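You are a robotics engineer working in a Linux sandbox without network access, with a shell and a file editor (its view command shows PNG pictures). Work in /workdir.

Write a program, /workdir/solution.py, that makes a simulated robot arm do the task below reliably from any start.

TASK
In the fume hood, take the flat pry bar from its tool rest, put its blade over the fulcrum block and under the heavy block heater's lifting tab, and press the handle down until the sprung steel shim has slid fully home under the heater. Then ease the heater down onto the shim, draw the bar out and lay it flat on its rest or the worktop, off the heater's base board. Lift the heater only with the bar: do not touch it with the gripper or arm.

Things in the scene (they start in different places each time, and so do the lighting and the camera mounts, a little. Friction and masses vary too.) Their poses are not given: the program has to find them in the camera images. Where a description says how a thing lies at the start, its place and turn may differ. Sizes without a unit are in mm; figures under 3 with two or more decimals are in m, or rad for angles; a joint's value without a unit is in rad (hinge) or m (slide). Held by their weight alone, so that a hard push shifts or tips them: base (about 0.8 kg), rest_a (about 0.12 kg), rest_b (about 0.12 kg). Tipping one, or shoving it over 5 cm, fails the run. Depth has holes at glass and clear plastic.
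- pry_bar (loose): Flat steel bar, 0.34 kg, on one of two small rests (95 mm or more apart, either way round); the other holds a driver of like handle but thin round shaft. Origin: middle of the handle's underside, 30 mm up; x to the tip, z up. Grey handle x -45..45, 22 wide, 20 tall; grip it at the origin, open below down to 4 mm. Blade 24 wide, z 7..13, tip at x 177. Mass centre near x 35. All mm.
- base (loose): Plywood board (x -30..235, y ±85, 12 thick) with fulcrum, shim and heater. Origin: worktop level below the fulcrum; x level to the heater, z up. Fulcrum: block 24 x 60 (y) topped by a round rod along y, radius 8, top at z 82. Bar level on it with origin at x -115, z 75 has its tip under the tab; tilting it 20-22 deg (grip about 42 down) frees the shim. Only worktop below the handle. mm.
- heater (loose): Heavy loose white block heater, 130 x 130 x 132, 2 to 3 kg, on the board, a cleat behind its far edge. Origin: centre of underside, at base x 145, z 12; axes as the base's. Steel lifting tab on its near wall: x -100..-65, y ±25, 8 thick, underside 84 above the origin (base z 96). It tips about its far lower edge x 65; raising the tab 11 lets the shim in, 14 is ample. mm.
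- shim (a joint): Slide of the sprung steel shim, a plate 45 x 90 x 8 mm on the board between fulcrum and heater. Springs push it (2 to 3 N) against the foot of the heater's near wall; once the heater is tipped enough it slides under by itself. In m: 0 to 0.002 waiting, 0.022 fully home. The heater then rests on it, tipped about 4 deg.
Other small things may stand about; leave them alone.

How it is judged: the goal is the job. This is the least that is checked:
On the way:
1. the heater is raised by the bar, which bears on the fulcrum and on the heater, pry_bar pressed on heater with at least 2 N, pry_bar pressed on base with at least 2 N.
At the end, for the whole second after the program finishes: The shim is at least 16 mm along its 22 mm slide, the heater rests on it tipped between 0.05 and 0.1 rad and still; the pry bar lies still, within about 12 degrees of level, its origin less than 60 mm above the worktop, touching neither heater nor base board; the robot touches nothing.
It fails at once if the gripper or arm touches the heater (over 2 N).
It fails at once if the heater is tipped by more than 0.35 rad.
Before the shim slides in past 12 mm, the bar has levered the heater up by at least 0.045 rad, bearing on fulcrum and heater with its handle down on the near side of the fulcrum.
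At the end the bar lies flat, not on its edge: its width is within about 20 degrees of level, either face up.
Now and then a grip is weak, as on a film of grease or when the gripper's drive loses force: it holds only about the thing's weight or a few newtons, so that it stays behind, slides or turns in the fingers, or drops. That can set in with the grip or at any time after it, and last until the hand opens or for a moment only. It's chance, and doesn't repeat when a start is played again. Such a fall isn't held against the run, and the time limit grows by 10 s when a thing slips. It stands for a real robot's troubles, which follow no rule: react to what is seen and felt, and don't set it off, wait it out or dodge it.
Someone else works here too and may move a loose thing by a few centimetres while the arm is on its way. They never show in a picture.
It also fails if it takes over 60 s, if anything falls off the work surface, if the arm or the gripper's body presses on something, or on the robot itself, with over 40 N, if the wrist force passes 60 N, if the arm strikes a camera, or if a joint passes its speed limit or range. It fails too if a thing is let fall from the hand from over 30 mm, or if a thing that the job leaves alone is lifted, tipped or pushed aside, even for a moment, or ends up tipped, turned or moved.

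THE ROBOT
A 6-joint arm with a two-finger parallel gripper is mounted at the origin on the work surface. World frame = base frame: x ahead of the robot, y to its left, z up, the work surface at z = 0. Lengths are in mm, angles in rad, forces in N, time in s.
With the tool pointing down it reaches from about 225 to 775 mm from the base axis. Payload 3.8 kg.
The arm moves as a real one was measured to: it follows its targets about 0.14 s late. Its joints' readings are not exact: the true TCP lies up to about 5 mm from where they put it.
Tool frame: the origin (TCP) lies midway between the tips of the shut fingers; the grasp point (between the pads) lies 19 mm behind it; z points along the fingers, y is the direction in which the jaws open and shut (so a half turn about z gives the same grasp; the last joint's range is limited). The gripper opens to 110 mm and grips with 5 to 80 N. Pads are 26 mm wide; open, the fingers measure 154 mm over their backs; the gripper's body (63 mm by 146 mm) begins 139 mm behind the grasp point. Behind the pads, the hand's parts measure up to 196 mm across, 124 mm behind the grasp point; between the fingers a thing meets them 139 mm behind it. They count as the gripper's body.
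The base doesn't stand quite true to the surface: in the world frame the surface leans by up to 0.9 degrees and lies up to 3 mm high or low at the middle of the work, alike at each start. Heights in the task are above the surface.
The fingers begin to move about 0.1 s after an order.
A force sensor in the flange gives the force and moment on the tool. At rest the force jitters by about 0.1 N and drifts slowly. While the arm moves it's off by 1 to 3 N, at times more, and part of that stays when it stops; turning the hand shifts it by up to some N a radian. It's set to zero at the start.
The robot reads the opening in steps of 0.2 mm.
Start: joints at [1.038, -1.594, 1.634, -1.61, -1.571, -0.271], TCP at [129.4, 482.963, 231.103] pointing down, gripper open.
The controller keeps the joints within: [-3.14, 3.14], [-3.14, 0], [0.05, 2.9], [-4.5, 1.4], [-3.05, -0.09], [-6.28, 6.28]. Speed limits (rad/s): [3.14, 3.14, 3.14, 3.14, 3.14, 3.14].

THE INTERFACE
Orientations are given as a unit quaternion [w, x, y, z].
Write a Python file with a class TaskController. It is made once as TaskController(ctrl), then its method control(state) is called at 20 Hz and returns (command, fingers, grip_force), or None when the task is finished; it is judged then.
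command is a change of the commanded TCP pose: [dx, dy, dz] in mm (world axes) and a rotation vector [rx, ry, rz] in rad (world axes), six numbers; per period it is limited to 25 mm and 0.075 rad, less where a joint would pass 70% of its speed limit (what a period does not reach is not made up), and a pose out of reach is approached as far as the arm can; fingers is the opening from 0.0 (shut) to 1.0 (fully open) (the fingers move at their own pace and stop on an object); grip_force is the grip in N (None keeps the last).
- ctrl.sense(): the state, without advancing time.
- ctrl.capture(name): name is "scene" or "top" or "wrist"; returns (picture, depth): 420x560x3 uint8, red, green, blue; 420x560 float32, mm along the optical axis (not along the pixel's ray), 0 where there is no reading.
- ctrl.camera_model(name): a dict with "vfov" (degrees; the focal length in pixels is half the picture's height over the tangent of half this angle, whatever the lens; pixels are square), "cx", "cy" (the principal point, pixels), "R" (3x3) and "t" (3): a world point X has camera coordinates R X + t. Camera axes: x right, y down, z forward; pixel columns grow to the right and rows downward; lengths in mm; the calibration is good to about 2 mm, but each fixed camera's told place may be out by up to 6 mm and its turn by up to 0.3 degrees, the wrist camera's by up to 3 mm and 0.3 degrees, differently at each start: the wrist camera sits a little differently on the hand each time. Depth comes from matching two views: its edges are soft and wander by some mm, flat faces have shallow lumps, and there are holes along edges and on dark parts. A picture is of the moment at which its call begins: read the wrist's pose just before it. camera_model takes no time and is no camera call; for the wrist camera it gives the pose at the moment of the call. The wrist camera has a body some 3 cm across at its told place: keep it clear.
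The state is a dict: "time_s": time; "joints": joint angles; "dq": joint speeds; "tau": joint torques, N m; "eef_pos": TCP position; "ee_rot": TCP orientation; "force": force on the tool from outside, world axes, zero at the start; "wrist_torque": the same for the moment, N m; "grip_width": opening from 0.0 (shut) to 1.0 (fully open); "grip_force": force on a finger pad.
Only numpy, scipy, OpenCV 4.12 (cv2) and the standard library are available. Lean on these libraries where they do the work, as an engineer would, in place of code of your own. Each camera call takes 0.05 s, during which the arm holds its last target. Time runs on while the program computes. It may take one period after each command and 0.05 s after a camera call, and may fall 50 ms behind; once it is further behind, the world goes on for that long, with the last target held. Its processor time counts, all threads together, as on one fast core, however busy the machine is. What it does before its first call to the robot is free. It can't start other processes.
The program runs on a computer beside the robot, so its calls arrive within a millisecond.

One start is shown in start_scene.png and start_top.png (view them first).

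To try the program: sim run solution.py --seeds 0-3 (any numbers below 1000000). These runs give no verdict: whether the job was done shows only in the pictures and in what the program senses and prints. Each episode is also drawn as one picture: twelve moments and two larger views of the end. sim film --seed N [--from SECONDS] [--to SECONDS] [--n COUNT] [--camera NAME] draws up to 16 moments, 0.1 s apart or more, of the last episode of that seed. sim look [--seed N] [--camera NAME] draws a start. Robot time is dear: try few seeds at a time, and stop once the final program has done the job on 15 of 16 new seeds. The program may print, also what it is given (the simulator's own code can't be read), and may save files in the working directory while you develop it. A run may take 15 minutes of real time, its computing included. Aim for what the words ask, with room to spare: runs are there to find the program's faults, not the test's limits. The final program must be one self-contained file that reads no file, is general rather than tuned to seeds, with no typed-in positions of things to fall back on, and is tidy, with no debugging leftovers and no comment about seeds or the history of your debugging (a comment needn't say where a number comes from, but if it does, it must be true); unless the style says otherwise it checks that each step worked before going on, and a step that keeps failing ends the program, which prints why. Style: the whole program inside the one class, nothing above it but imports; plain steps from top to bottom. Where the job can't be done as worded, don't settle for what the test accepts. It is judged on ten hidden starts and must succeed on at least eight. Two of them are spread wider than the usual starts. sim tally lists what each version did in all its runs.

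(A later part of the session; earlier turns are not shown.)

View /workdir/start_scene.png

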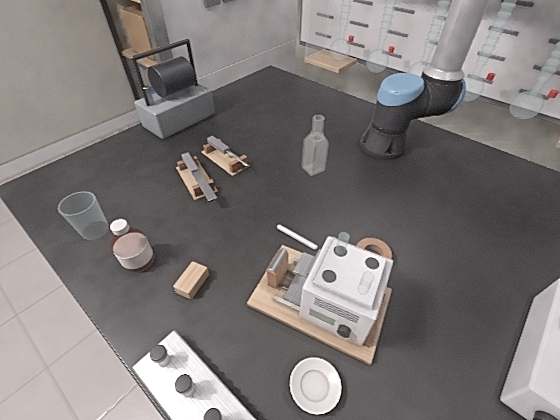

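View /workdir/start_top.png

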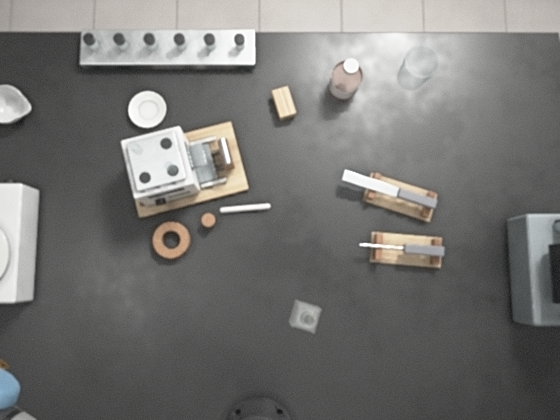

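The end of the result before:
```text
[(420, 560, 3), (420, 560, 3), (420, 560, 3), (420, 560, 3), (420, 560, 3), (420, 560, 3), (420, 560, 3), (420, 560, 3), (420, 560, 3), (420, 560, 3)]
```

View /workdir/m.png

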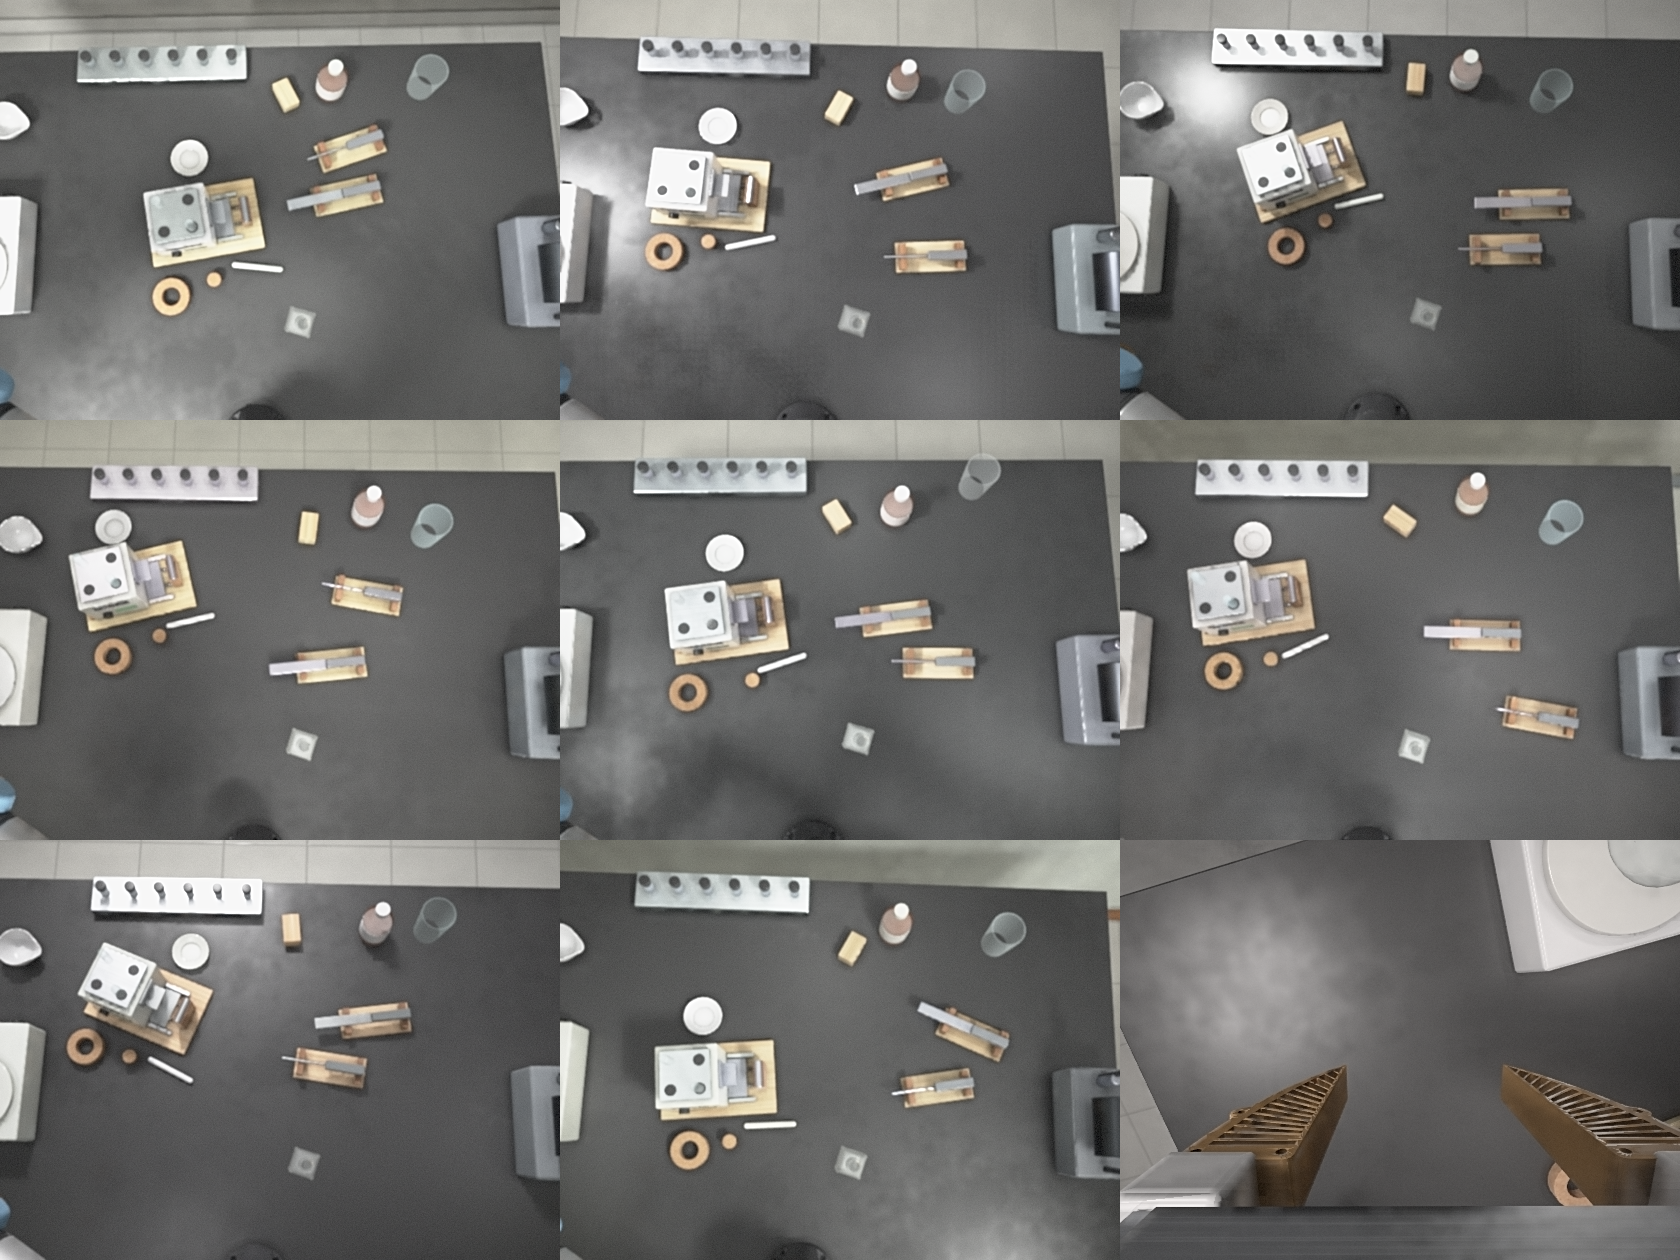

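```bash
cd /workdir; mkdir -p d; cat > probe.py <<'E'
import numpy as np, pickle, time
class TaskController:
    def __init__(s,ctrl):
        s.c=ctrl
    def control(s,st):
        D={'st':st}
        for n in ('top','scene','wrist'):
            m=s.c.camera_model(n); D[n]=(*s.c.capture(n),m); print(n,m)
        print(st)
        pickle.dump(D,open(f'/workdir/d/p_{time.time():.2f}.pkl','wb'))
        return None
E
sim run probe.py --seeds 1-3; ls d
```

```text
seed 1: ran (1.45 s)
  peaks (forces smoothed over 0.04 s; joint_speed as a share of its limit): {'wrist_N': 0.02, 'joint_speed': 0.0}
  printed:
    top {'vfov': 45.26719941783948, 'cx': 270.44457397434087, 'cy': 211.68577430774084, 'R': array([[-0.01997392, -0.99976627, -0.00827358],
           [-0.98716624,  0.02103224, -0.15830493],
           [ 0.15844194,  0.00500543, -0.98735561]]), 't': array([ -23.88174456,  506.84015579, 1134.83709534])}
    scene {'vfov': 68.83233135291908, 'cx': 279.03165897384076, 'cy': 212.34506707553484, 'R': array([[-0.63878816,  0.76921045,  0.01627795],
           [ 0.56515812,  0.48347957, -0.66846376],
           [-0.52205936, -0.41780712, -0.74356656]]), 't': array([ 334.83843496, -243.75848947, 1027.79481954])}
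    wrist {'vfov': 66.01756952178079, 'cx': 276.3013202107478, 'cy': 209.4300128881389, 'R': array([[ 9.65581441e-01, -2.60100885e-01, -1.04071278e-04],
           [-2.54087711e-01, -9.43343917e-01,  2.13404988e-01],
           [-5.56050012e-02, -2.06033453e-01, -9.76963817e-01]]), 't': array([ 22.25941953, 459.92544789, 563.67626235])}
    {'time_s': 0.0, 'joints': array([ 1.0377  , -1.594284,  1.6338  , -1.610316, -1.5708  , -0.271284]), 'dq': array([-0.00043531,  0.00016137, -0.00045515, -0.00078648,  0.00248896,
            0.00136032]), 'tau': array([-2.76415575e-01, -2.33148247e+01, -2.45592634e+01, -2.85006942e+00,
           -2.14524371e-02,  2.70404986e-02]), 'eef_pos': array([129.40341487, 482.96862767, 231.09690174]), 'ee_rot': array([ 2.39009516e-06, -6.08756296e-01,  7.93357279e-01, -1.01669218e-06]), 'force': array([0., 0., 0.]), 'wrist_torque': array([0.00808133, 0.00538724, 0.00304513]), 'grip_force': 0.0, 'grip_width': 1.0003981900452488}
seed 2: ran (1.45 s)
  peaks (forces smoothed over 0.04 s; joint_speed as a share of its limit): {'wrist_N': 0.02, 'joint_speed': 0.0}
  printed:
    top {'vfov': 45.26719941783948, 'cx': 270.44457397434087, 'cy': 211.68577430774084, 'R': array([[ 0.01470691, -0.99963058,  0.02285627],
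           [-0.98797413, -0.01804658, -0.15356248],
           [ 0.15391822, -0.02032297, -0.98787457]]), 't': array([ -55.71104069,  512.2960038 , 1139.65757029])}
    scene {'vfov': 68.83233135291908, 'cx': 279.03165897384076, 'cy': 212.34506707553484, 'R': array([[-0.67363177,  0.7390454 , -0.00566787],
           [ 0.54578291,  0.49227485, -0.67807558],
           [-0.49833849, -0.45986668, -0.73497033]]), 't': array([ 378.74468937, -229.72270774, 1052.47946637])}
    wrist {'vfov': 66.01756952178079, 'cx': 276.3013202107478, 'cy': 209.4300128881389, 'R': array([[ 9.65581441e-01, -2.60100885e-01, -1.04071278e-04],
           [-2.54087711e-01, -9.43343917e-01,  2.13404988e-01],
           [-5.56050012e-02, -2.06033453e-01, -9.76963817e-01]]), 't': array([ 22.25725488, 459.92623039, 563.67651928])}
    {'time_s': 0.0, 'joints': array([ 1.037736, -1.594284,  1.633824, -1.610292, -1.570824, -0.271272]), 'dq': array([-0.00063506, -0.00083869,  0.00193123, -0.0001419 ,  0.00171283,
           -0.00121507]), 'tau': array([-2.82593152e-01, -2.33403587e+01, -2.45747323e+01, -2.85494874e+00,
           -5.08338337e-02, -2.08007384e-02]), 'eef_pos': array([129.38456859, 482.95469362, 231.08270155]), 'ee_rot': array([-1.53819041e-05, -6.08765817e-01,  7.93349973e-01, -2.11202458e-05]), 'force': array([0., 0., 0.]), 'wrist_torque': array([-0.00012406,  0.00117404,  0.00088534]), 'grip_force': 0.0, 'grip_width': 1.0003981900452488}
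seed 3: ran (1.45 s)
  peaks (forces smoothed over 0.04 s; joint_speed as a share of its limit): {'wrist_N': 0.02, 'joint_speed': 0.0}
  printed:
    top {'vfov': 45.26719941783948, 'cx': 270.44457397434087, 'cy': 211.68577430774084, 'R': array([[ 0.02312049, -0.99966478, -0.01165242],
           [-0.99203925, -0.02149781, -0.12408054],
           [ 0.12378844,  0.01442846, -0.99220373]]), 't': array([ -33.98080627,  490.67426676, 1154.9926039 ])}
    scene {'vfov': 68.83233135291908, 'cx': 279.03165897384076, 'cy': 212.34506707553484, 'R': array([[-0.66362187,  0.74805529,  0.00439243],
           [ 0.55378548,  0.49520995, -0.66939432],
           [-0.50291913, -0.44179225, -0.74289431]]), 't': array([ 371.63465461, -234.39202144, 1049.50079202])}
    wrist {'vfov': 66.01756952178079, 'cx': 276.3013202107478, 'cy': 209.4300128881389, 'R': array([[ 9.65581441e-01, -2.60100885e-01, -1.04071278e-04],
           [-2.54087711e-01, -9.43343917e-01,  2.13404988e-01],
           [-5.56050012e-02, -2.06033453e-01, -9.76963817e-01]]), 't': array([ 22.2590286 , 459.92560046, 563.67644498])}
    {'time_s': 0.0, 'joints': array([ 1.037712, -1.594296,  1.6338  , -1.610292, -1.570764, -0.271296]), 'dq': array([-0.00089884,  0.00067931,  0.00108794,  0.00017695,  0.00042585,
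           -0.00083892]), 'tau': array([-3.06837722e-01, -2.33832583e+01, -2.45812582e+01, -2.82245041e+00,
           -3.71645296e-02, -4.08875362e-03]), 'eef_pos': array([129.38245931, 482.96866611, 231.10028244]), 'ee_rot': array([-9.90488333e-06, -6.08765817e-01,  7.93349973e-01,  1.34343806e-05]), 'force': array([0., 0., 0.]), 'wrist_torque': array([-0.00636198,  0.00099646,  0.0048499 ]), 'grip_force': 0.0, 'grip_width': 1.0003981900452488}
3 run
p_1799219010.63.pkl
p_1799219010.94.pkl
p_1799219011.17.pkl
```

```bash
cd /workdir; cat > lib.py <<'E'
import numpy as np, cv2, pickle, glob
from scipy.spatial.transform import Rotation as Rot
def cloud(dep,m):
    f=210/np.tan(np.radians(m['vfov'])/2)
    v,u=np.mgrid[:420,:560]
    P=np.dstack([(u-m['cx'])/f*dep,(v-m['cy'])/f*dep,dep])
    return (P-m['t'])@m['R']
def col(z,lo,hi,ok):
    im=cv2.applyColorMap(np.clip((z-lo)/(hi-lo)*255,0,255).astype(np.uint8),cv2.COLORMAP_TURBO); im[~ok]=0; return im
E
python3 -c "
from lib import *
D=pickle.load(open(sorted(glob.glob('d/p_*'))[0],'rb'))
rows=[]
for n in ('top','scene','wrist'):
    im,d,m=D[n];P=cloud(d,m)
    print(n,-m['R'].T@m['t'])
    rows.append(np.hstack([im[...,::-1],col(P[...,2],-10,160,d>0),col(P[...,2],-15,15,d>0)]))
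cv2.imwrite('m.png',np.vstack(rows))
st=D['st'];R=Rot.from_quat(st['ee_rot'],scalar_first=True).as_matrix();m=D['wrist'][2]
print(R);print(R.T@(-m['R'].T@m['t']-st['eef_pos']));print(m['R']@R)
"
```

View /workdir/m.png

```text
top [ 320.05268724  -40.21649839 1200.52547864]
scene [888.22282868 289.71102238 595.83965958]
wrist [126.71134105 555.79373486 452.54324484]
[[-2.58831543e-01 -9.65922477e-01  5.03023432e-06]
 [-9.65922477e-01  2.58831543e-01  1.29677068e-06]
 [-2.55456326e-06 -4.52317124e-06 -1.00000000e+00]]
[ -69.64718003   21.44876785 -221.4462622 ]
[[ 1.31435657e-03 -9.99999130e-01  1.08591087e-04]
 [ 9.76962463e-01  1.26090398e-03 -2.13407489e-01]
 [ 2.13407167e-01  3.86582952e-04  9.76963270e-01]]
```

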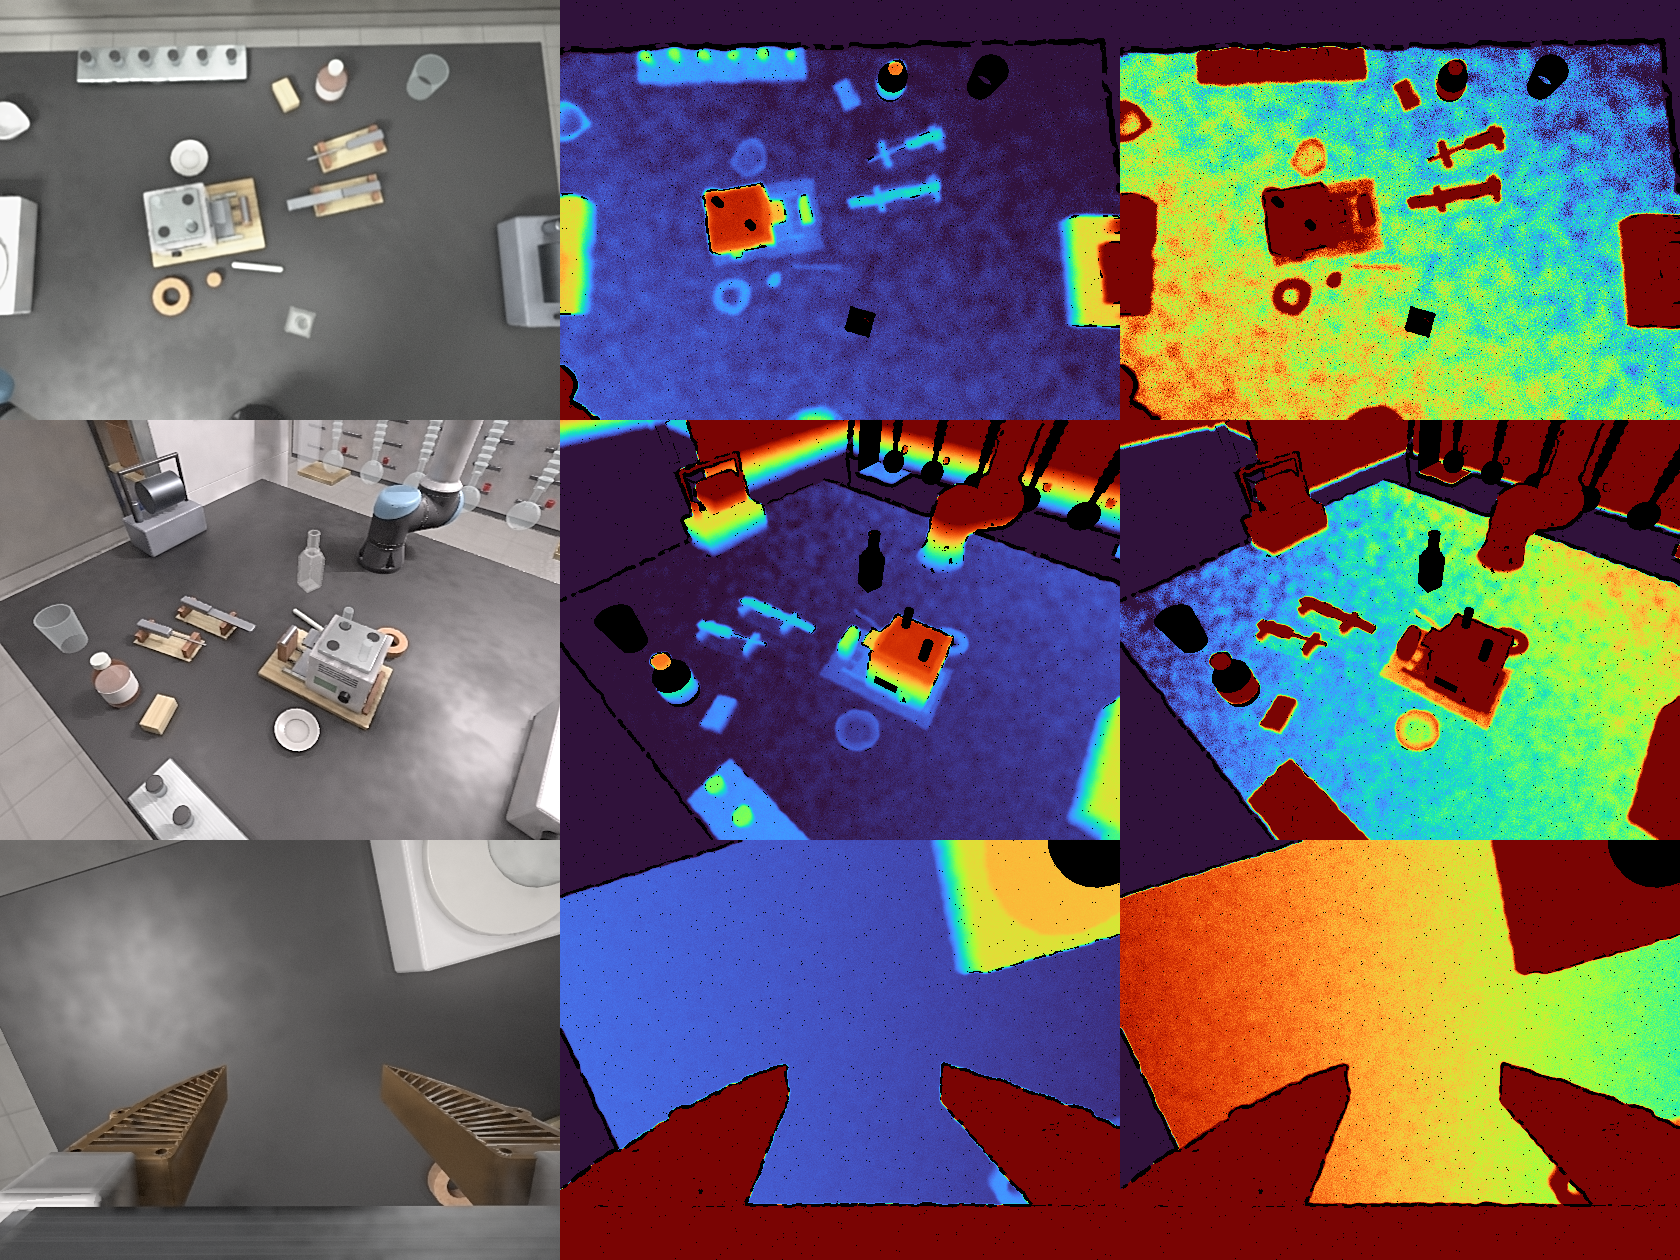

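```bash
cd /workdir; python3 -c "
from lib import *
D=pickle.load(open(sorted(glob.glob('d/p_*'))[0],'rb'))
im,d,m=D['top'];P=cloud(d,m)
for u,v in [(246,210),(178,218),(292,202),(376,186),(362,189)]: print(np.median(P[v-1:v+2,u-1:u+2].reshape(-1,3),0))
ok=(d>0)&(abs(P[...,2])<15);Q=P[ok]
for i in range(5):
    A=np.c_[Q[:,:2],np.ones(len(Q))];c=np.linalg.lstsq(A,Q[:,2])[0];Q=Q[abs(A@c-Q[:,2])<5]
print(c)
H=P[...,2]-P[...,:2]@c[:2]-c[2]
k=(d>0)&(H>36)&(H<60);k[:175]=0;k[215:]=0;k[:,:285]=0;k[:,390:]=0
Q=P[k][:,:2];mu=Q.mean(0);a=np.linalg.svd(Q-mu,full_matrices=False)[2][0];a*=np.sign(a[1]);s=(Q-mu)@a;print(mu+a*(s.max()-177),np.arctan2(a[1],a[0]),s.min(),s.max())
k=(d>0)&(H>135)&(H<155);k[:170]=0;k[260:]=0;k[:,:130]=0;k[:,230:]=0
print(cv2.minAreaRect(P[k][:,:2].astype('f4')))
"
```

```text
[505.22098024  20.63644825  77.52439785]
[479.89809909 161.14496101 143.99523597]
[528.84291087 -85.37107001  37.08356722]
[ 561.66241664 -283.00163938   42.05278526]
[ 555.35198244 -250.15661173   41.51129607]
[-0.01186727  0.00937961  3.54218251]
[ 556.79803725 -255.9954623 ] 1.7457710062127836 -104.19667604240361 110.59109283686031
((486.4033203125, 166.69674682617188), (114.46266174316406, 117.8686294555664), 8.714727401733398)
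```

```bash
cd /workdir; cat > probe.py <<'E'
import numpy as np, pickle, time
from scipy.spatial.transform import Rotation as Rot
class TaskController:
    def __init__(s,ctrl):
        s.c=ctrl; s.g=s.run(); s.f=1.; s.F=40; s.log=[]; s.D={}
    def control(s,st):
        s.st=st; s.log.append(st)
        try: return next(s.g),s.f,s.F
        except StopIteration:
            s.D['log']=s.log; pickle.dump(s.D,open('/workdir/d/close.pkl','wb')); return None
    def ori(s,yaw,lean=0):
        return Rot.from_euler('ZY',[yaw,-lean])*Rot.from_matrix(np.diag([-1.,1,-1]))
    def move(s,p,R,v=250,w=0.9):
        p=np.array(p,float);dp=p-s.p;dr=(R*s.R.inv()).as_rotvec()
        n=int(max(np.linalg.norm(dp)/v,np.linalg.norm(dr)/w,.3)*20*1.3)
        u=(1-np.cos(np.linspace(0,np.pi,n+1)))/2
        for k in np.diff(u): yield np.r_[dp*k,dr*k]
        s.p,s.R=p,R
    def wait(s,n):
        for i in range(n): yield np.zeros(6)
    def snap(s,k):
        yield from s.wait(8)
        st=s.c.sense();m=s.c.camera_model('wrist');s.D[k]=(*s.c.capture('wrist'),m,st)
        print(k,round(st['time_s'],2),(st['eef_pos']-s.p).round(2),st['force'].round(2),st['wrist_torque'].round(3),st['grip_width']*110,st['grip_force'],st['joints'].round(2))
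    def run(s):
        s.p=s.st['eef_pos'].copy();s.R=Rot.from_quat(s.st['ee_rot'],scalar_first=True)
        yield from s.move(s.p+[0,0,40],s.R)
        y=np.radians(98.7);a=np.array([np.cos(y),np.sin(y),0]);o=np.array([506,21,0.])
        yield from s.move(o+a*100+[0,0,260],s.ori(y))
        yield from s.snap('b0')
        yield from s.move(o-a*50+[0,0,130],s.ori(y))
        yield from s.snap('b1')
        yield from s.move(o-a*115+[0,0,100],s.ori(y,.3))
        yield from s.snap('b2')
        y=1.746;a=np.array([np.cos(y),np.sin(y),0]);o=np.array([557,-258,-5.5])
        yield from s.move(o+[0,0,140],s.ori(y))
        yield from s.snap('r0')
        s.f=.5
        yield from s.move(o+[0,0,80],s.ori(y,.26))
        yield from s.snap('r1')
        yield from s.move(o+[0,0,24]+a*4,s.ori(y,.26),100)
        yield from s.snap('r2')
        s.f=0;s.F=60
        yield from s.wait(12)
        yield from s.snap('r3')
        yield from s.move(o+[0,0,70]+a*4,s.ori(y,.26),100)
        yield from s.snap('r4')
        yield from s.move(o+[0,0,25]+a*4,s.ori(y,.26),60)
        yield from s.snap('r5')
        s.f=.5
        yield from s.wait(8)
        yield from s.move(o+[0,0,100],s.ori(y,.26))
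E
sim run probe.py --seeds 1; python3 -c "
from lib import *
D=pickle.load(open('d/close.pkl','rb'))
for f,ks,hi in (('m.png',('b0','b1','b2'),150),('m2.png',('r0','r1','r2','r4'),100)):
  rows=[]
  for n in ks:
    im,d,m,st=D[n];P=cloud(d,m)
    rows.append(cv2.resize(np.hstack([im[...,::-1],col(P[...,2],-10,hi,d>0)]),None,fx=1.3,fy=1.3))
  cv2.imwrite(f,np.vstack(rows))
"
```

View /workdir/m.png

View /workdir/m2.png

```text
seed 1: ran (14.5 s)
  peaks (forces smoothed over 0.04 s; joint_speed as a share of its limit): {'wrist_N': 5.02, 'joint_speed': 0.3}
  printed:
    b0 3.4 [-0.02  0.02 -0.01] [0.92 2.02 0.39] [ 0.024 -0.016  0.008] 110.04380090497736 0.0 [-0.03 -1.58  1.55 -1.54 -1.57 -1.75]
    b1 4.85 [-0.01  0.02  0.03] [1.32 2.05 0.34] [ 0.025 -0.031  0.009] 110.04380090497736 0.0 [-0.32 -1.52  1.82 -1.87 -1.57 -2.04]
    b2 5.7 [-0.04  0.03 -0.03] [ 1.1   1.1  -0.77] [-0.744 -0.146  0.009] 110.04380090497736 0.0 [-0.58 -1.36  1.7  -1.71 -1.35 -2.32]
    r0 7.0 [-0.01  0.06 -0.02] [ 1.54  2.29 -0.13] [ 0.019 -0.033  0.035] 110.04380090497736 0.0 [-0.65 -1.29  1.53 -1.82 -1.57 -2.4 ]
    r1 7.8 [-0.04 -0.03  0.02] [1.62 0.77 0.29] [-0.652 -0.163  0.03 ] 55.02190045248868 0.0 [-0.74 -1.12  1.44 -1.68 -1.41 -2.51]
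    r2 8.95 [ 0.   -0.    0.04] [ 1.27  1.02 -0.2 ] [-0.637 -0.153  0.03 ] 55.02190045248868 0.0 [-0.74 -1.08  1.53 -1.81 -1.41 -2.5 ]
    r3 10.0 [ 0.   -0.05  0.04] [0.97 1.14 0.14] [-0.636 -0.038  0.065] 19.56705882352941 59.79845627718532 [-0.74 -1.08  1.53 -1.81 -1.41 -2.5 ]
    r4 11.0 [-0.14  0.05 -0.31] [ 1.74  0.61 -4.53] [-0.988 -0.218  0.036] 19.56705882352941 59.79964388559438 [-0.74 -1.12  1.46 -1.7  -1.41 -2.5 ]
    r5 12.4 [-0.16  0.06 -0.24] [ 1.45  0.53 -3.39] [-1.009 -0.212  0.032] 19.56705882352941 59.79947501811694 [-0.74 -1.08  1.53 -1.81 -1.41 -2.5 ]
seed 1 drawn, picture: /workdir/pics/film_4_1.png
1 run
```

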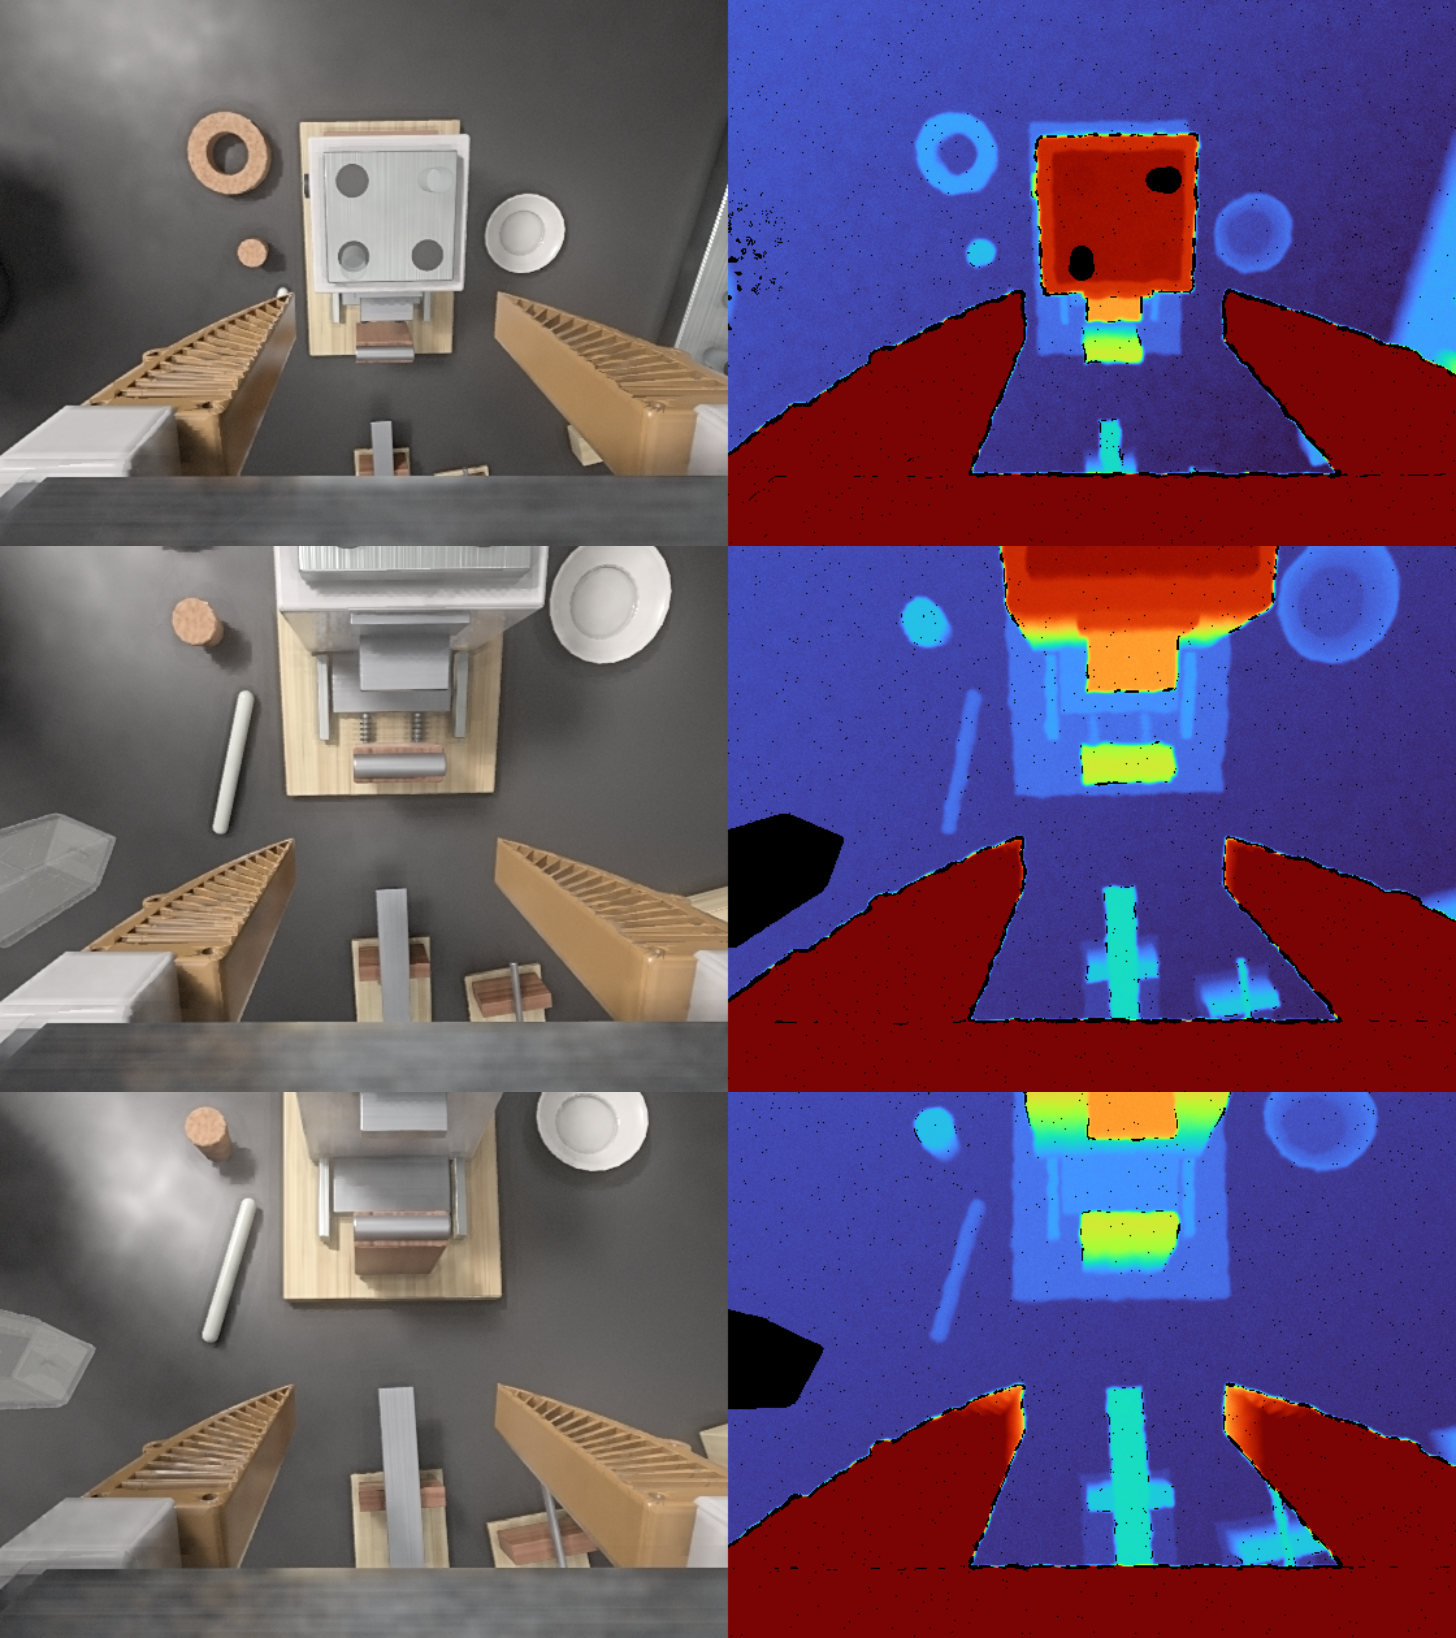

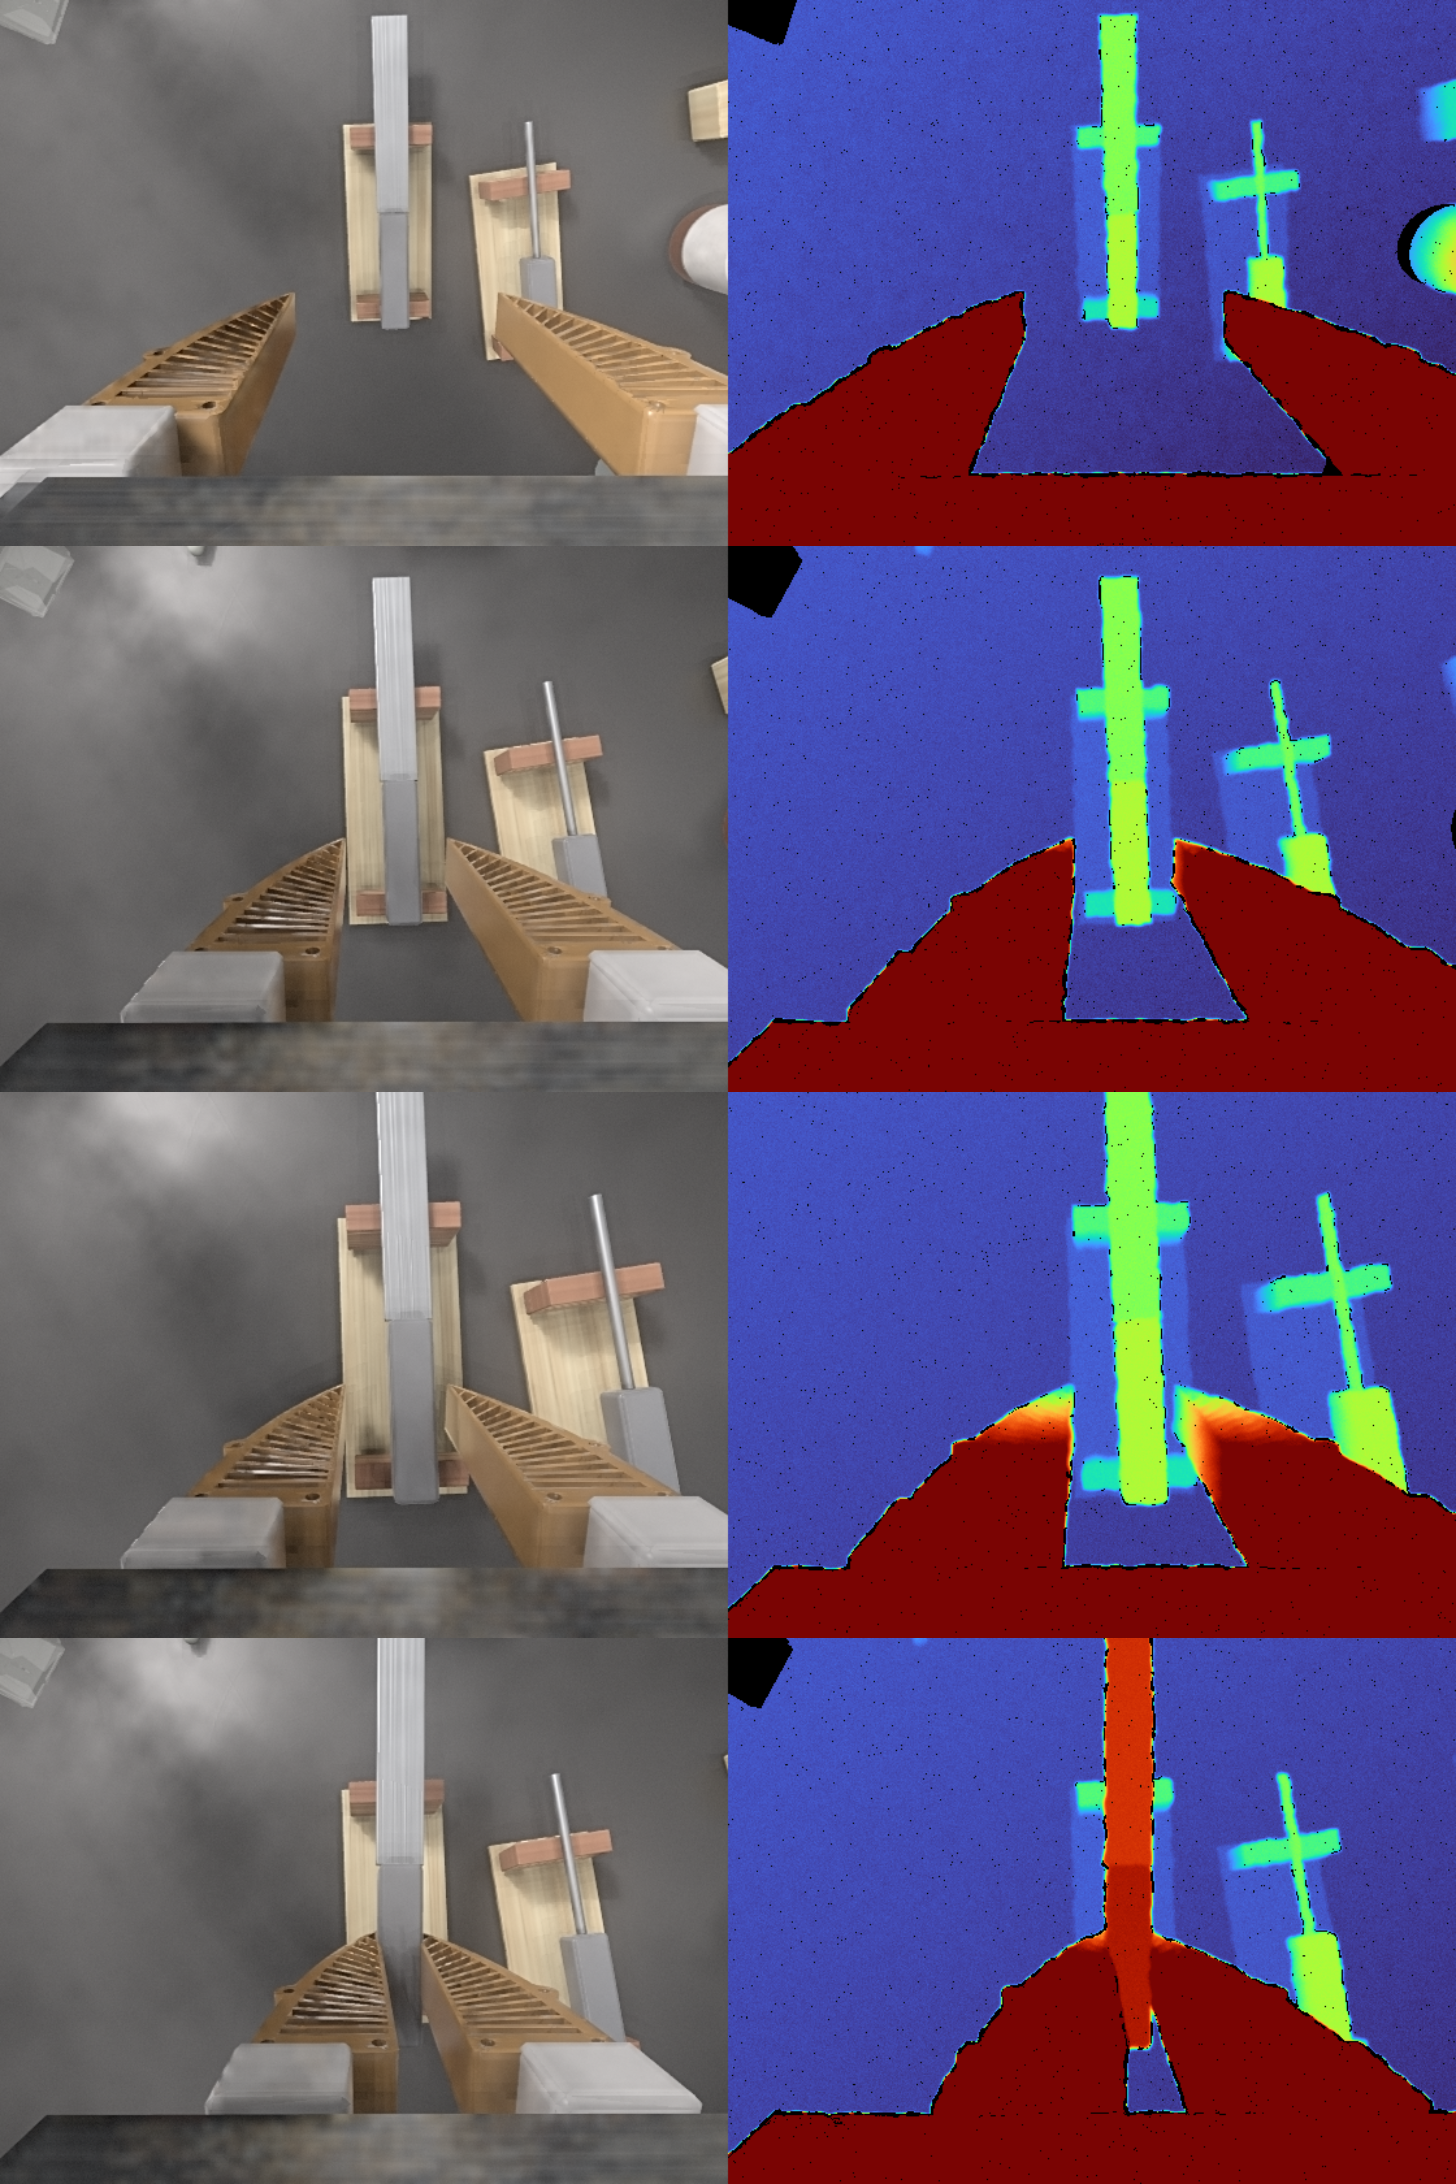

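```bash
cd /workdir; python3 -c "
from lib import *
np.set_printoptions(precision=1,suppress=True,linewidth=200)
D=pickle.load(open('d/close.pkl','rb'))
def prof(k,o,y,ys,xs):
    im,d,m,st=D[k];P=cloud(d,m)[d>0];P[:,2]-=P[:,:2]@[-0.01187,0.00938]+3.54
    Q=Rot.from_euler('z',-y).apply(P-o);Q=Q[Q[:,2]<150]
    for y0 in ys:
        q=Q[abs(Q[:,1]-y0)<2.5];print(k,y0,' '.join(f'{x}:{np.median(q[abs(q[:,0]-x)<1,2]):.0f}' for x in xs if (abs(q[:,0]-x)<1).any()))
    return Q
Q=prof('b1',[506,21,0],np.radians(98.7),[0,-36,36,-70],range(-40,120,2))
for z0,z1 in((100,110),(70,86)):
  q=Q[(Q[:,2]>z0)&(Q[:,2]<z1)&(abs(Q[:,1])<45)&(Q[:,0]<70)];print(np.percentile(q,[1,50,99],axis=0))
Q=prof('r1',[557,-258,0],1.746,[0,20,-18],range(-60,190,2))
for x0,x1 in((-45,-20),(85,120)):
  q=Q[(Q[:,2]>26)&(abs(Q[:,1])<45)&(Q[:,0]<x1)&(Q[:,0]>x0)&(Q[:,2]<42)];print(np.percentile(q,[1,50,99],axis=0))
for s in D['log'][195:250]: print(round(s['time_s'],2),s['eef_pos'],s['force'],(s['wrist_torque']*10),round(s['grip_width']*110,1),round(s['grip_force']))
"; python3 -c "import numpy,scipy;print(numpy.__version__,scipy.__version__)"
```

```text
b1 0 -40:2 -38:3 -36:9 -34:12 -32:13 -30:13 -28:14 -26:17 -24:23 -18:58 -16:73 -14:76 -12:80 -10:82 -8:84 -6:84 -4:83 -2:82 0:81 2:78 4:76 6:74 8:42 10:14 12:13 14:13 16:13 18:14 20:13 22:13 24:13 26:13 28:13 30:16 32:21 34:22 36:22 38:22 40:22 42:102 44:105 46:106 48:106 50:106 52:106 54:105 56:106 58:105 60:106 62:105 64:106 66:105 68:106 70:120 72:129 74:129 76:132 78:133 80:134 82:134 84:134 86:134 88:139 90:145 92:146 94:146 96:145 98:145
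b1 -36 -40:1 -38:2 -36:5 -34:8 -32:13 -30:13 -28:13 -26:15 -24:19 -22:35 -20:46 -16:62 -14:63 -12:71 -10:78 -8:77 -6:78 -4:75 -2:72 0:64 2:72 4:64 6:53 8:29 10:15 12:13 14:13 16:13 18:13 20:13 22:13 24:13 26:13 28:14 30:17 32:21 34:22 36:22 38:22 40:22 42:21 44:22 46:27 48:64 50:66 52:71 54:69 56:70 58:71 60:70 62:70 64:77 70:110 72:109 74:97 76:130 78:133 80:134 82:133 84:134 86:134 88:139 90:145 92:146 94:146 96:146 98:145
b1 36 -40:1 -38:3 -36:8 -34:12 -32:14 -30:14 -28:13 -26:14 -24:13 -22:13 -20:14 -18:13 -16:14 -14:14 -12:13 -10:13 -8:14 -6:13 -4:14 -2:13 0:13 2:13 4:13 6:13 8:14 10:13 12:13 14:13 16:13 18:13 20:13 22:13 24:14 26:14 28:13 30:17 32:21 34:21 36:21 38:22 40:21 42:22 44:21 46:22 48:21 50:22 52:22 54:22 56:22 58:21 60:22 62:21 64:22 66:21 68:21 70:21 72:21 74:111 76:68 78:133 80:133 82:133 84:134 86:135 88:144 90:145 92:145 94:146 96:145 98:146
b1 -70 -40:1 -38:1 -36:2 -34:6 -32:10 -30:13 -28:13 -26:13 -24:14 -22:13 -20:13 -18:14 -16:13 -14:13 -12:13 -10:13 -8:13 -6:13 -4:13 -2:13 0:14 2:14 4:14 6:14 8:13 10:13 12:13 14:13 16:14 18:13 20:14 22:14 24:13 26:14 28:13 30:12 32:13 34:13 36:13 38:13 40:13 42:13 44:14 46:13 48:13 50:13 52:13 54:13 56:13 58:13 60:13 62:13 64:14 66:14 68:13 70:13 72:14 74:13 76:14 78:30 80:93 82:130 84:130 86:122 88:122 90:127 92:128 94:124 96:125 98:127 102:123 104:119 106:123
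[[ 40.8 -27.2 101.8]
 [ 55.6  -3.1 105.6]
 [ 69.7  20.2 108.6]]
[[-15.9 -34.6  70.8]
 [ -3.3  -4.3  80.8]
 [ 51.9  23.9  84.4]]
r1 0 -60:2 -58:3 -56:3 -54:5 -52:12 -50:19 -48:24 -46:37 -44:48 -42:52 -40:52 -38:53 -36:53 -34:53 -32:53 -30:53 -28:53 -26:53 -24:53 -22:53 -20:53 -18:52 -16:53 -14:53 -12:53 -10:52 -8:53 -6:53 -4:53 -2:53 0:53 2:52 4:53 6:53 8:53 10:53 12:53 14:53 16:53 18:52 20:53 22:53 24:53 26:53 28:53 30:52 32:53 34:52 36:52 38:53 40:52 42:52 44:52 46:49 48:46 50:45 52:46 54:46 56:45 58:45 60:46 62:45 64:46 66:46 68:46 70:45 72:45 74:45 76:46 78:45 80:46 82:46 84:46 86:45 88:46 90:45 92:45 94:45 96:45 98:46 100:46 102:46 104:46 106:46 108:46 110:46 112:45 114:45 116:46 118:45 120:45 122:45 124:45 126:45 128:45 130:45 132:45 134:45 136:46 138:46 140:45 142:45 144:45 146:45 148:45 150:46 152:45 154:45 156:45 158:45 160:45 162:45 164:45 166:45 168:45 170:45 172:45 174:45 176:45 178:44 180:41 182:39 186:33 188:30
r1 20 -60:2 -58:3 -56:3 -54:3 -52:4 -50:7 -48:8 -46:11 -44:19 -42:27 -40:32 -38:33 -36:33 -34:33 -32:33 -30:32 -28:25 -26:7 -24:7 -22:7 -20:7 -18:7 -16:7 -14:7 -12:7 -10:7 -8:7 -6:6 -4:7 -2:6 0:7 2:7 4:7 6:7 8:6 10:6 12:6 14:6 16:7 18:6 20:6 22:7 24:6 26:7 28:6 30:7 32:7 34:7 36:7 38:7 40:7 42:7 44:6 46:7 48:7 50:6 52:7 54:6 56:6 58:6 60:6 62:7 64:6 66:7 68:7 70:7 72:6 74:6 76:6 78:6 80:6 82:7 84:6 86:6 88:6 90:7 92:7 94:27 96:40 98:40 100:40 102:39 104:39 106:39 108:37 110:32 112:27 114:20 116:15 118:13 120:8 122:4 124:3 126:2 128:2 130:2 132:3 134:2 136:2 138:2 140:2 142:2 144:2 146:2 148:2 150:2 152:2 154:2 156:3 158:2 160:2 162:2 164:2 166:2 168:2 170:2 172:2 174:2 176:2 178:3 180:2 182:3 184:2 186:2 188:2
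r1 -18 -60:3 -58:3 -56:3 -54:5 -52:13 -50:17 -48:24 -44:39 -42:41 -40:48 -38:46 -36:44 -34:50 -32:47 -30:49 -28:48 -26:43 -24:41 -22:44 -20:34 -18:41 -16:42 -14:42 -12:45 -10:39 -8:40 -6:48 -4:36 -2:39 0:36 2:42 4:43 6:44 8:45 10:43 12:37 14:34 16:33 18:35 20:39 22:42 26:33 28:32 30:35 32:33 34:37 36:31 38:26 42:42 44:29 46:20 48:35 50:23 52:32 54:35 56:27 58:33 60:21 62:33 64:31 66:25 68:32 70:33 72:18 74:17 76:33 78:15 80:22 82:24 84:18 86:17 88:18 90:28 92:29 94:23 96:35 98:40 100:40 102:40 104:39 106:39 108:38 110:31 112:28 116:19 118:21 120:11 122:13 124:8 126:6 128:7 130:5 132:4 134:5 136:5 138:3 140:6 142:5 144:6 146:7 148:12 150:5 152:5 154:10 156:13 158:3 160:4 162:5 164:10 166:9 168:10 170:9 172:8 174:7 176:6 178:4 180:6 182:3 184:3 186:4 188:3
[[-43.6 -36.7  26.6]
 [-32.8   5.2  32.6]
 [-24.3  29.1  40.7]]
[[ 87.9 -32.2  26.8]
 [ 99.5   9.8  38.9]
 [116.1  27.8  41.7]]
10.1 [ 556.3 -254.1   18.6] [ 0.9  1.1 -0.7] [-7.2 -1.3  0.5] 19.6 60
10.15 [ 556.2 -254.    18.7] [ 1.5  1.1 -3.3] [-9.3 -2.4  0.1] 19.6 60
10.2 [ 556.1 -254.    19.4] [ 1.8  1.1 -4.4] [-10.5  -2.3   0.4] 19.6 60
10.25 [ 556.  -253.9   21.3] [ 1.4  0.9 -5.1] [-10.3  -2.1   0.2] 19.6 60
10.3 [ 556.  -253.9   24.6] [ 2.3  0.5 -5.4] [-10.5  -2.3   0.3] 19.6 60
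10.35 [ 556.  -253.9   29.1] [ 1.5  0.3 -4.7] [-10.4  -2.3   0.3] 19.6 60
10.4 [ 556.  -253.9   34.4] [ 1.8  0.9 -5.1] [-10.1  -2.2   0.4] 19.6 60
10.45 [ 556.1 -254.    40.3] [ 1.6  1.3 -3.3] [-10.   -2.2   0.3] 19.6 60
10.5 [ 556.2 -254.1   46.3] [ 2.1  1.1 -4.4] [-9.6 -2.2  0.3] 19.6 60
10.55 [ 556.3 -254.1   51.8] [ 1.4  0.3 -4.4] [-9.5 -2.1  0.3] 19.6 60
10.6 [ 556.3 -254.2   56.5] [ 2.5  0.9 -4. ] [-9.3 -2.1  0.3] 19.6 60
10.65 [ 556.4 -254.2   60. ] [ 1.5  0.9 -3.5] [-9.4 -2.   0.3] 19.6 60
10.7 [ 556.3 -254.2   62.1] [ 1.3  0.7 -3.5] [-9.5 -2.1  0.2] 19.6 60
10.75 [ 556.3 -254.1   63.2] [ 1.7  0.9 -4.1] [-9.7 -2.1  0.4] 19.6 60
10.8 [ 556.2 -254.1   63.7] [ 1.3  0.8 -4.2] [-9.8 -2.2  0.3] 19.6 60
10.85 [ 556.2 -254.1   64. ] [ 1.5  1.1 -4.2] [-9.9 -2.1  0.4] 19.6 60
10.9 [ 556.2 -254.    64.1] [ 1.9  0.8 -4.1] [-9.9 -2.1  0.4] 19.6 60
10.95 [ 556.2 -254.    64.2] [ 1.8  1.  -4.3] [-9.9 -2.2  0.3] 19.6 60
11.0 [ 556.2 -254.    64.2] [ 1.7  0.6 -4.5] [-9.9 -2.2  0.4] 19.6 60
11.1 [ 556.2 -254.    64.2] [ 1.8  0.9 -4.2] [-9.9 -2.1  0.4] 19.6 60
11.15 [ 556.2 -254.    64.2] [ 1.8  0.9 -4.6] [-9.9 -2.2  0.4] 19.6 60
11.2 [ 556.2 -254.1   63.9] [ 1.8  0.8 -3.9] [-9.8 -2.2  0.3] 19.6 60
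11.25 [ 556.2 -254.1   63.2] [ 1.7  0.8 -3.7] [-9.8 -2.2  0.4] 19.6 60
11.3 [ 556.2 -254.1   62. ] [ 1.3  0.9 -3.8] [-9.8 -2.1  0.4] 19.6 60
11.35 [ 556.2 -254.1   60.4] [ 1.9  1.3 -3.7] [-9.8 -2.2  0.3] 19.6 60
11.4 [ 556.2 -254.1   58.2] [ 1.8  0.8 -3.6] [-9.9 -2.   0.3] 19.6 60
11.45 [ 556.2 -254.1   55.6] [ 1.7  0.4 -3.5] [-10.   -2.1   0.3] 19.6 60
11.5 [ 556.2 -254.1   52.7] [ 1.4  0.7 -3.5] [-10.1  -2.    0.4] 19.6 60
11.55 [ 556.2 -254.1   49.4] [ 1.5  0.9 -3. ] [-9.9 -2.1  0.3] 19.6 60
11.6 [ 556.2 -254.    45.9] [ 0.7  1.2 -3.7] [-9.9 -2.1  0.2] 19.6 60
11.65 [ 556.2 -254.1   42.4] [ 1.3  0.3 -3.7] [-10.1  -2.2   0.3] 19.6 60
11.7 [ 556.2 -254.    38.8] [ 0.9  0.7 -4.3] [-10.2  -2.2   0.3] 19.6 60
11.75 [ 556.1 -254.    35.3] [ 1.6  1.1 -3.9] [-10.   -2.3   0.2] 19.6 60
11.8 [ 556.2 -254.    32. ] [ 1.2  0.9 -3.9] [-10.1  -2.2   0.2] 19.6 60
11.85 [ 556.1 -254.    28.8] [ 1.   0.3 -3. ] [-10.3  -2.2   0.3] 19.6 60
11.9 [ 556.1 -253.9   26.2] [ 1.4  1.2 -3.4] [-10.3  -2.2   0.4] 19.6 60
11.95 [ 556.1 -254.    23.9] [ 1.6  0.5 -3.6] [-10.3  -2.2   0.3] 19.6 60
12.0 [ 556.1 -254.    22.1] [ 2.   0.1 -4.5] [-10.2  -2.2   0.3] 19.6 60
12.05 [ 556.  -253.9   20.7] [ 1.6  0.5 -3.9] [-10.3  -2.2   0.3] 19.6 60
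12.1 [ 556.1 -253.9   20. ] [ 1.7  0.9 -4.2] [-10.2  -2.2   0.4] 19.6 60
12.15 [ 556.1 -254.    19.6] [ 1.4  0.8 -3.9] [-10.2  -2.2   0.4] 19.6 60
12.2 [ 556.1 -254.    19.4] [ 1.5  1.  -3.9] [-10.1  -2.1   0.2] 19.6 60
12.25 [ 556.1 -254.    19.3] [ 1.7  0.9 -3.6] [-10.1  -2.2   0.2] 19.6 60
12.3 [ 556.1 -254.    19.3] [ 1.4  1.1 -3.3] [-10.2  -2.2   0.2] 19.6 60
12.35 [ 556.1 -254.    19.3] [ 1.6  0.5 -3.4] [-10.1  -2.2   0.4] 19.6 60
12.4 [ 556.1 -254.    19.3] [ 1.4  0.5 -3.4] [-10.1  -2.1   0.3] 19.6 60
12.5 [ 556.1 -254.    19.2] [ 1.5  0.9 -3.6] [-10.1  -2.2   0.4] 19.6 60
12.55 [ 556.1 -254.    19.2] [ 1.4  0.8 -3.4] [-10.1  -2.2   0.3] 19.6 60
12.6 [ 556.2 -254.    19.3] [1.3 0.9 0.3] [-6.4 -1.6  0.1] 28.6 0
12.65 [ 556.3 -254.1   19.4] [1.4 1.1 0.3] [-6.4 -1.5  0.2] 44.0 0
12.7 [ 556.3 -254.1   19.5] [1.3 1.  0.3] [-6.4 -1.5  0.2] 51.2 0
12.75 [ 556.3 -254.1   19.5] [ 1.1  0.9 -0.1] [-6.4 -1.6  0.2] 53.7 0
12.8 [ 556.3 -254.1   19.5] [1.5 1.1 0.2] [-6.5 -1.6  0.1] 54.5 0
12.85 [ 556.3 -254.1   19.5] [1.5 1.3 0.2] [-6.4 -1.5  0.3] 54.9 0
12.9 [ 556.3 -254.1   19.5] [ 1.6  1.2 -0.3] [-6.6 -1.7  0.1] 55.0 0
2.3.5 1.16.1
```

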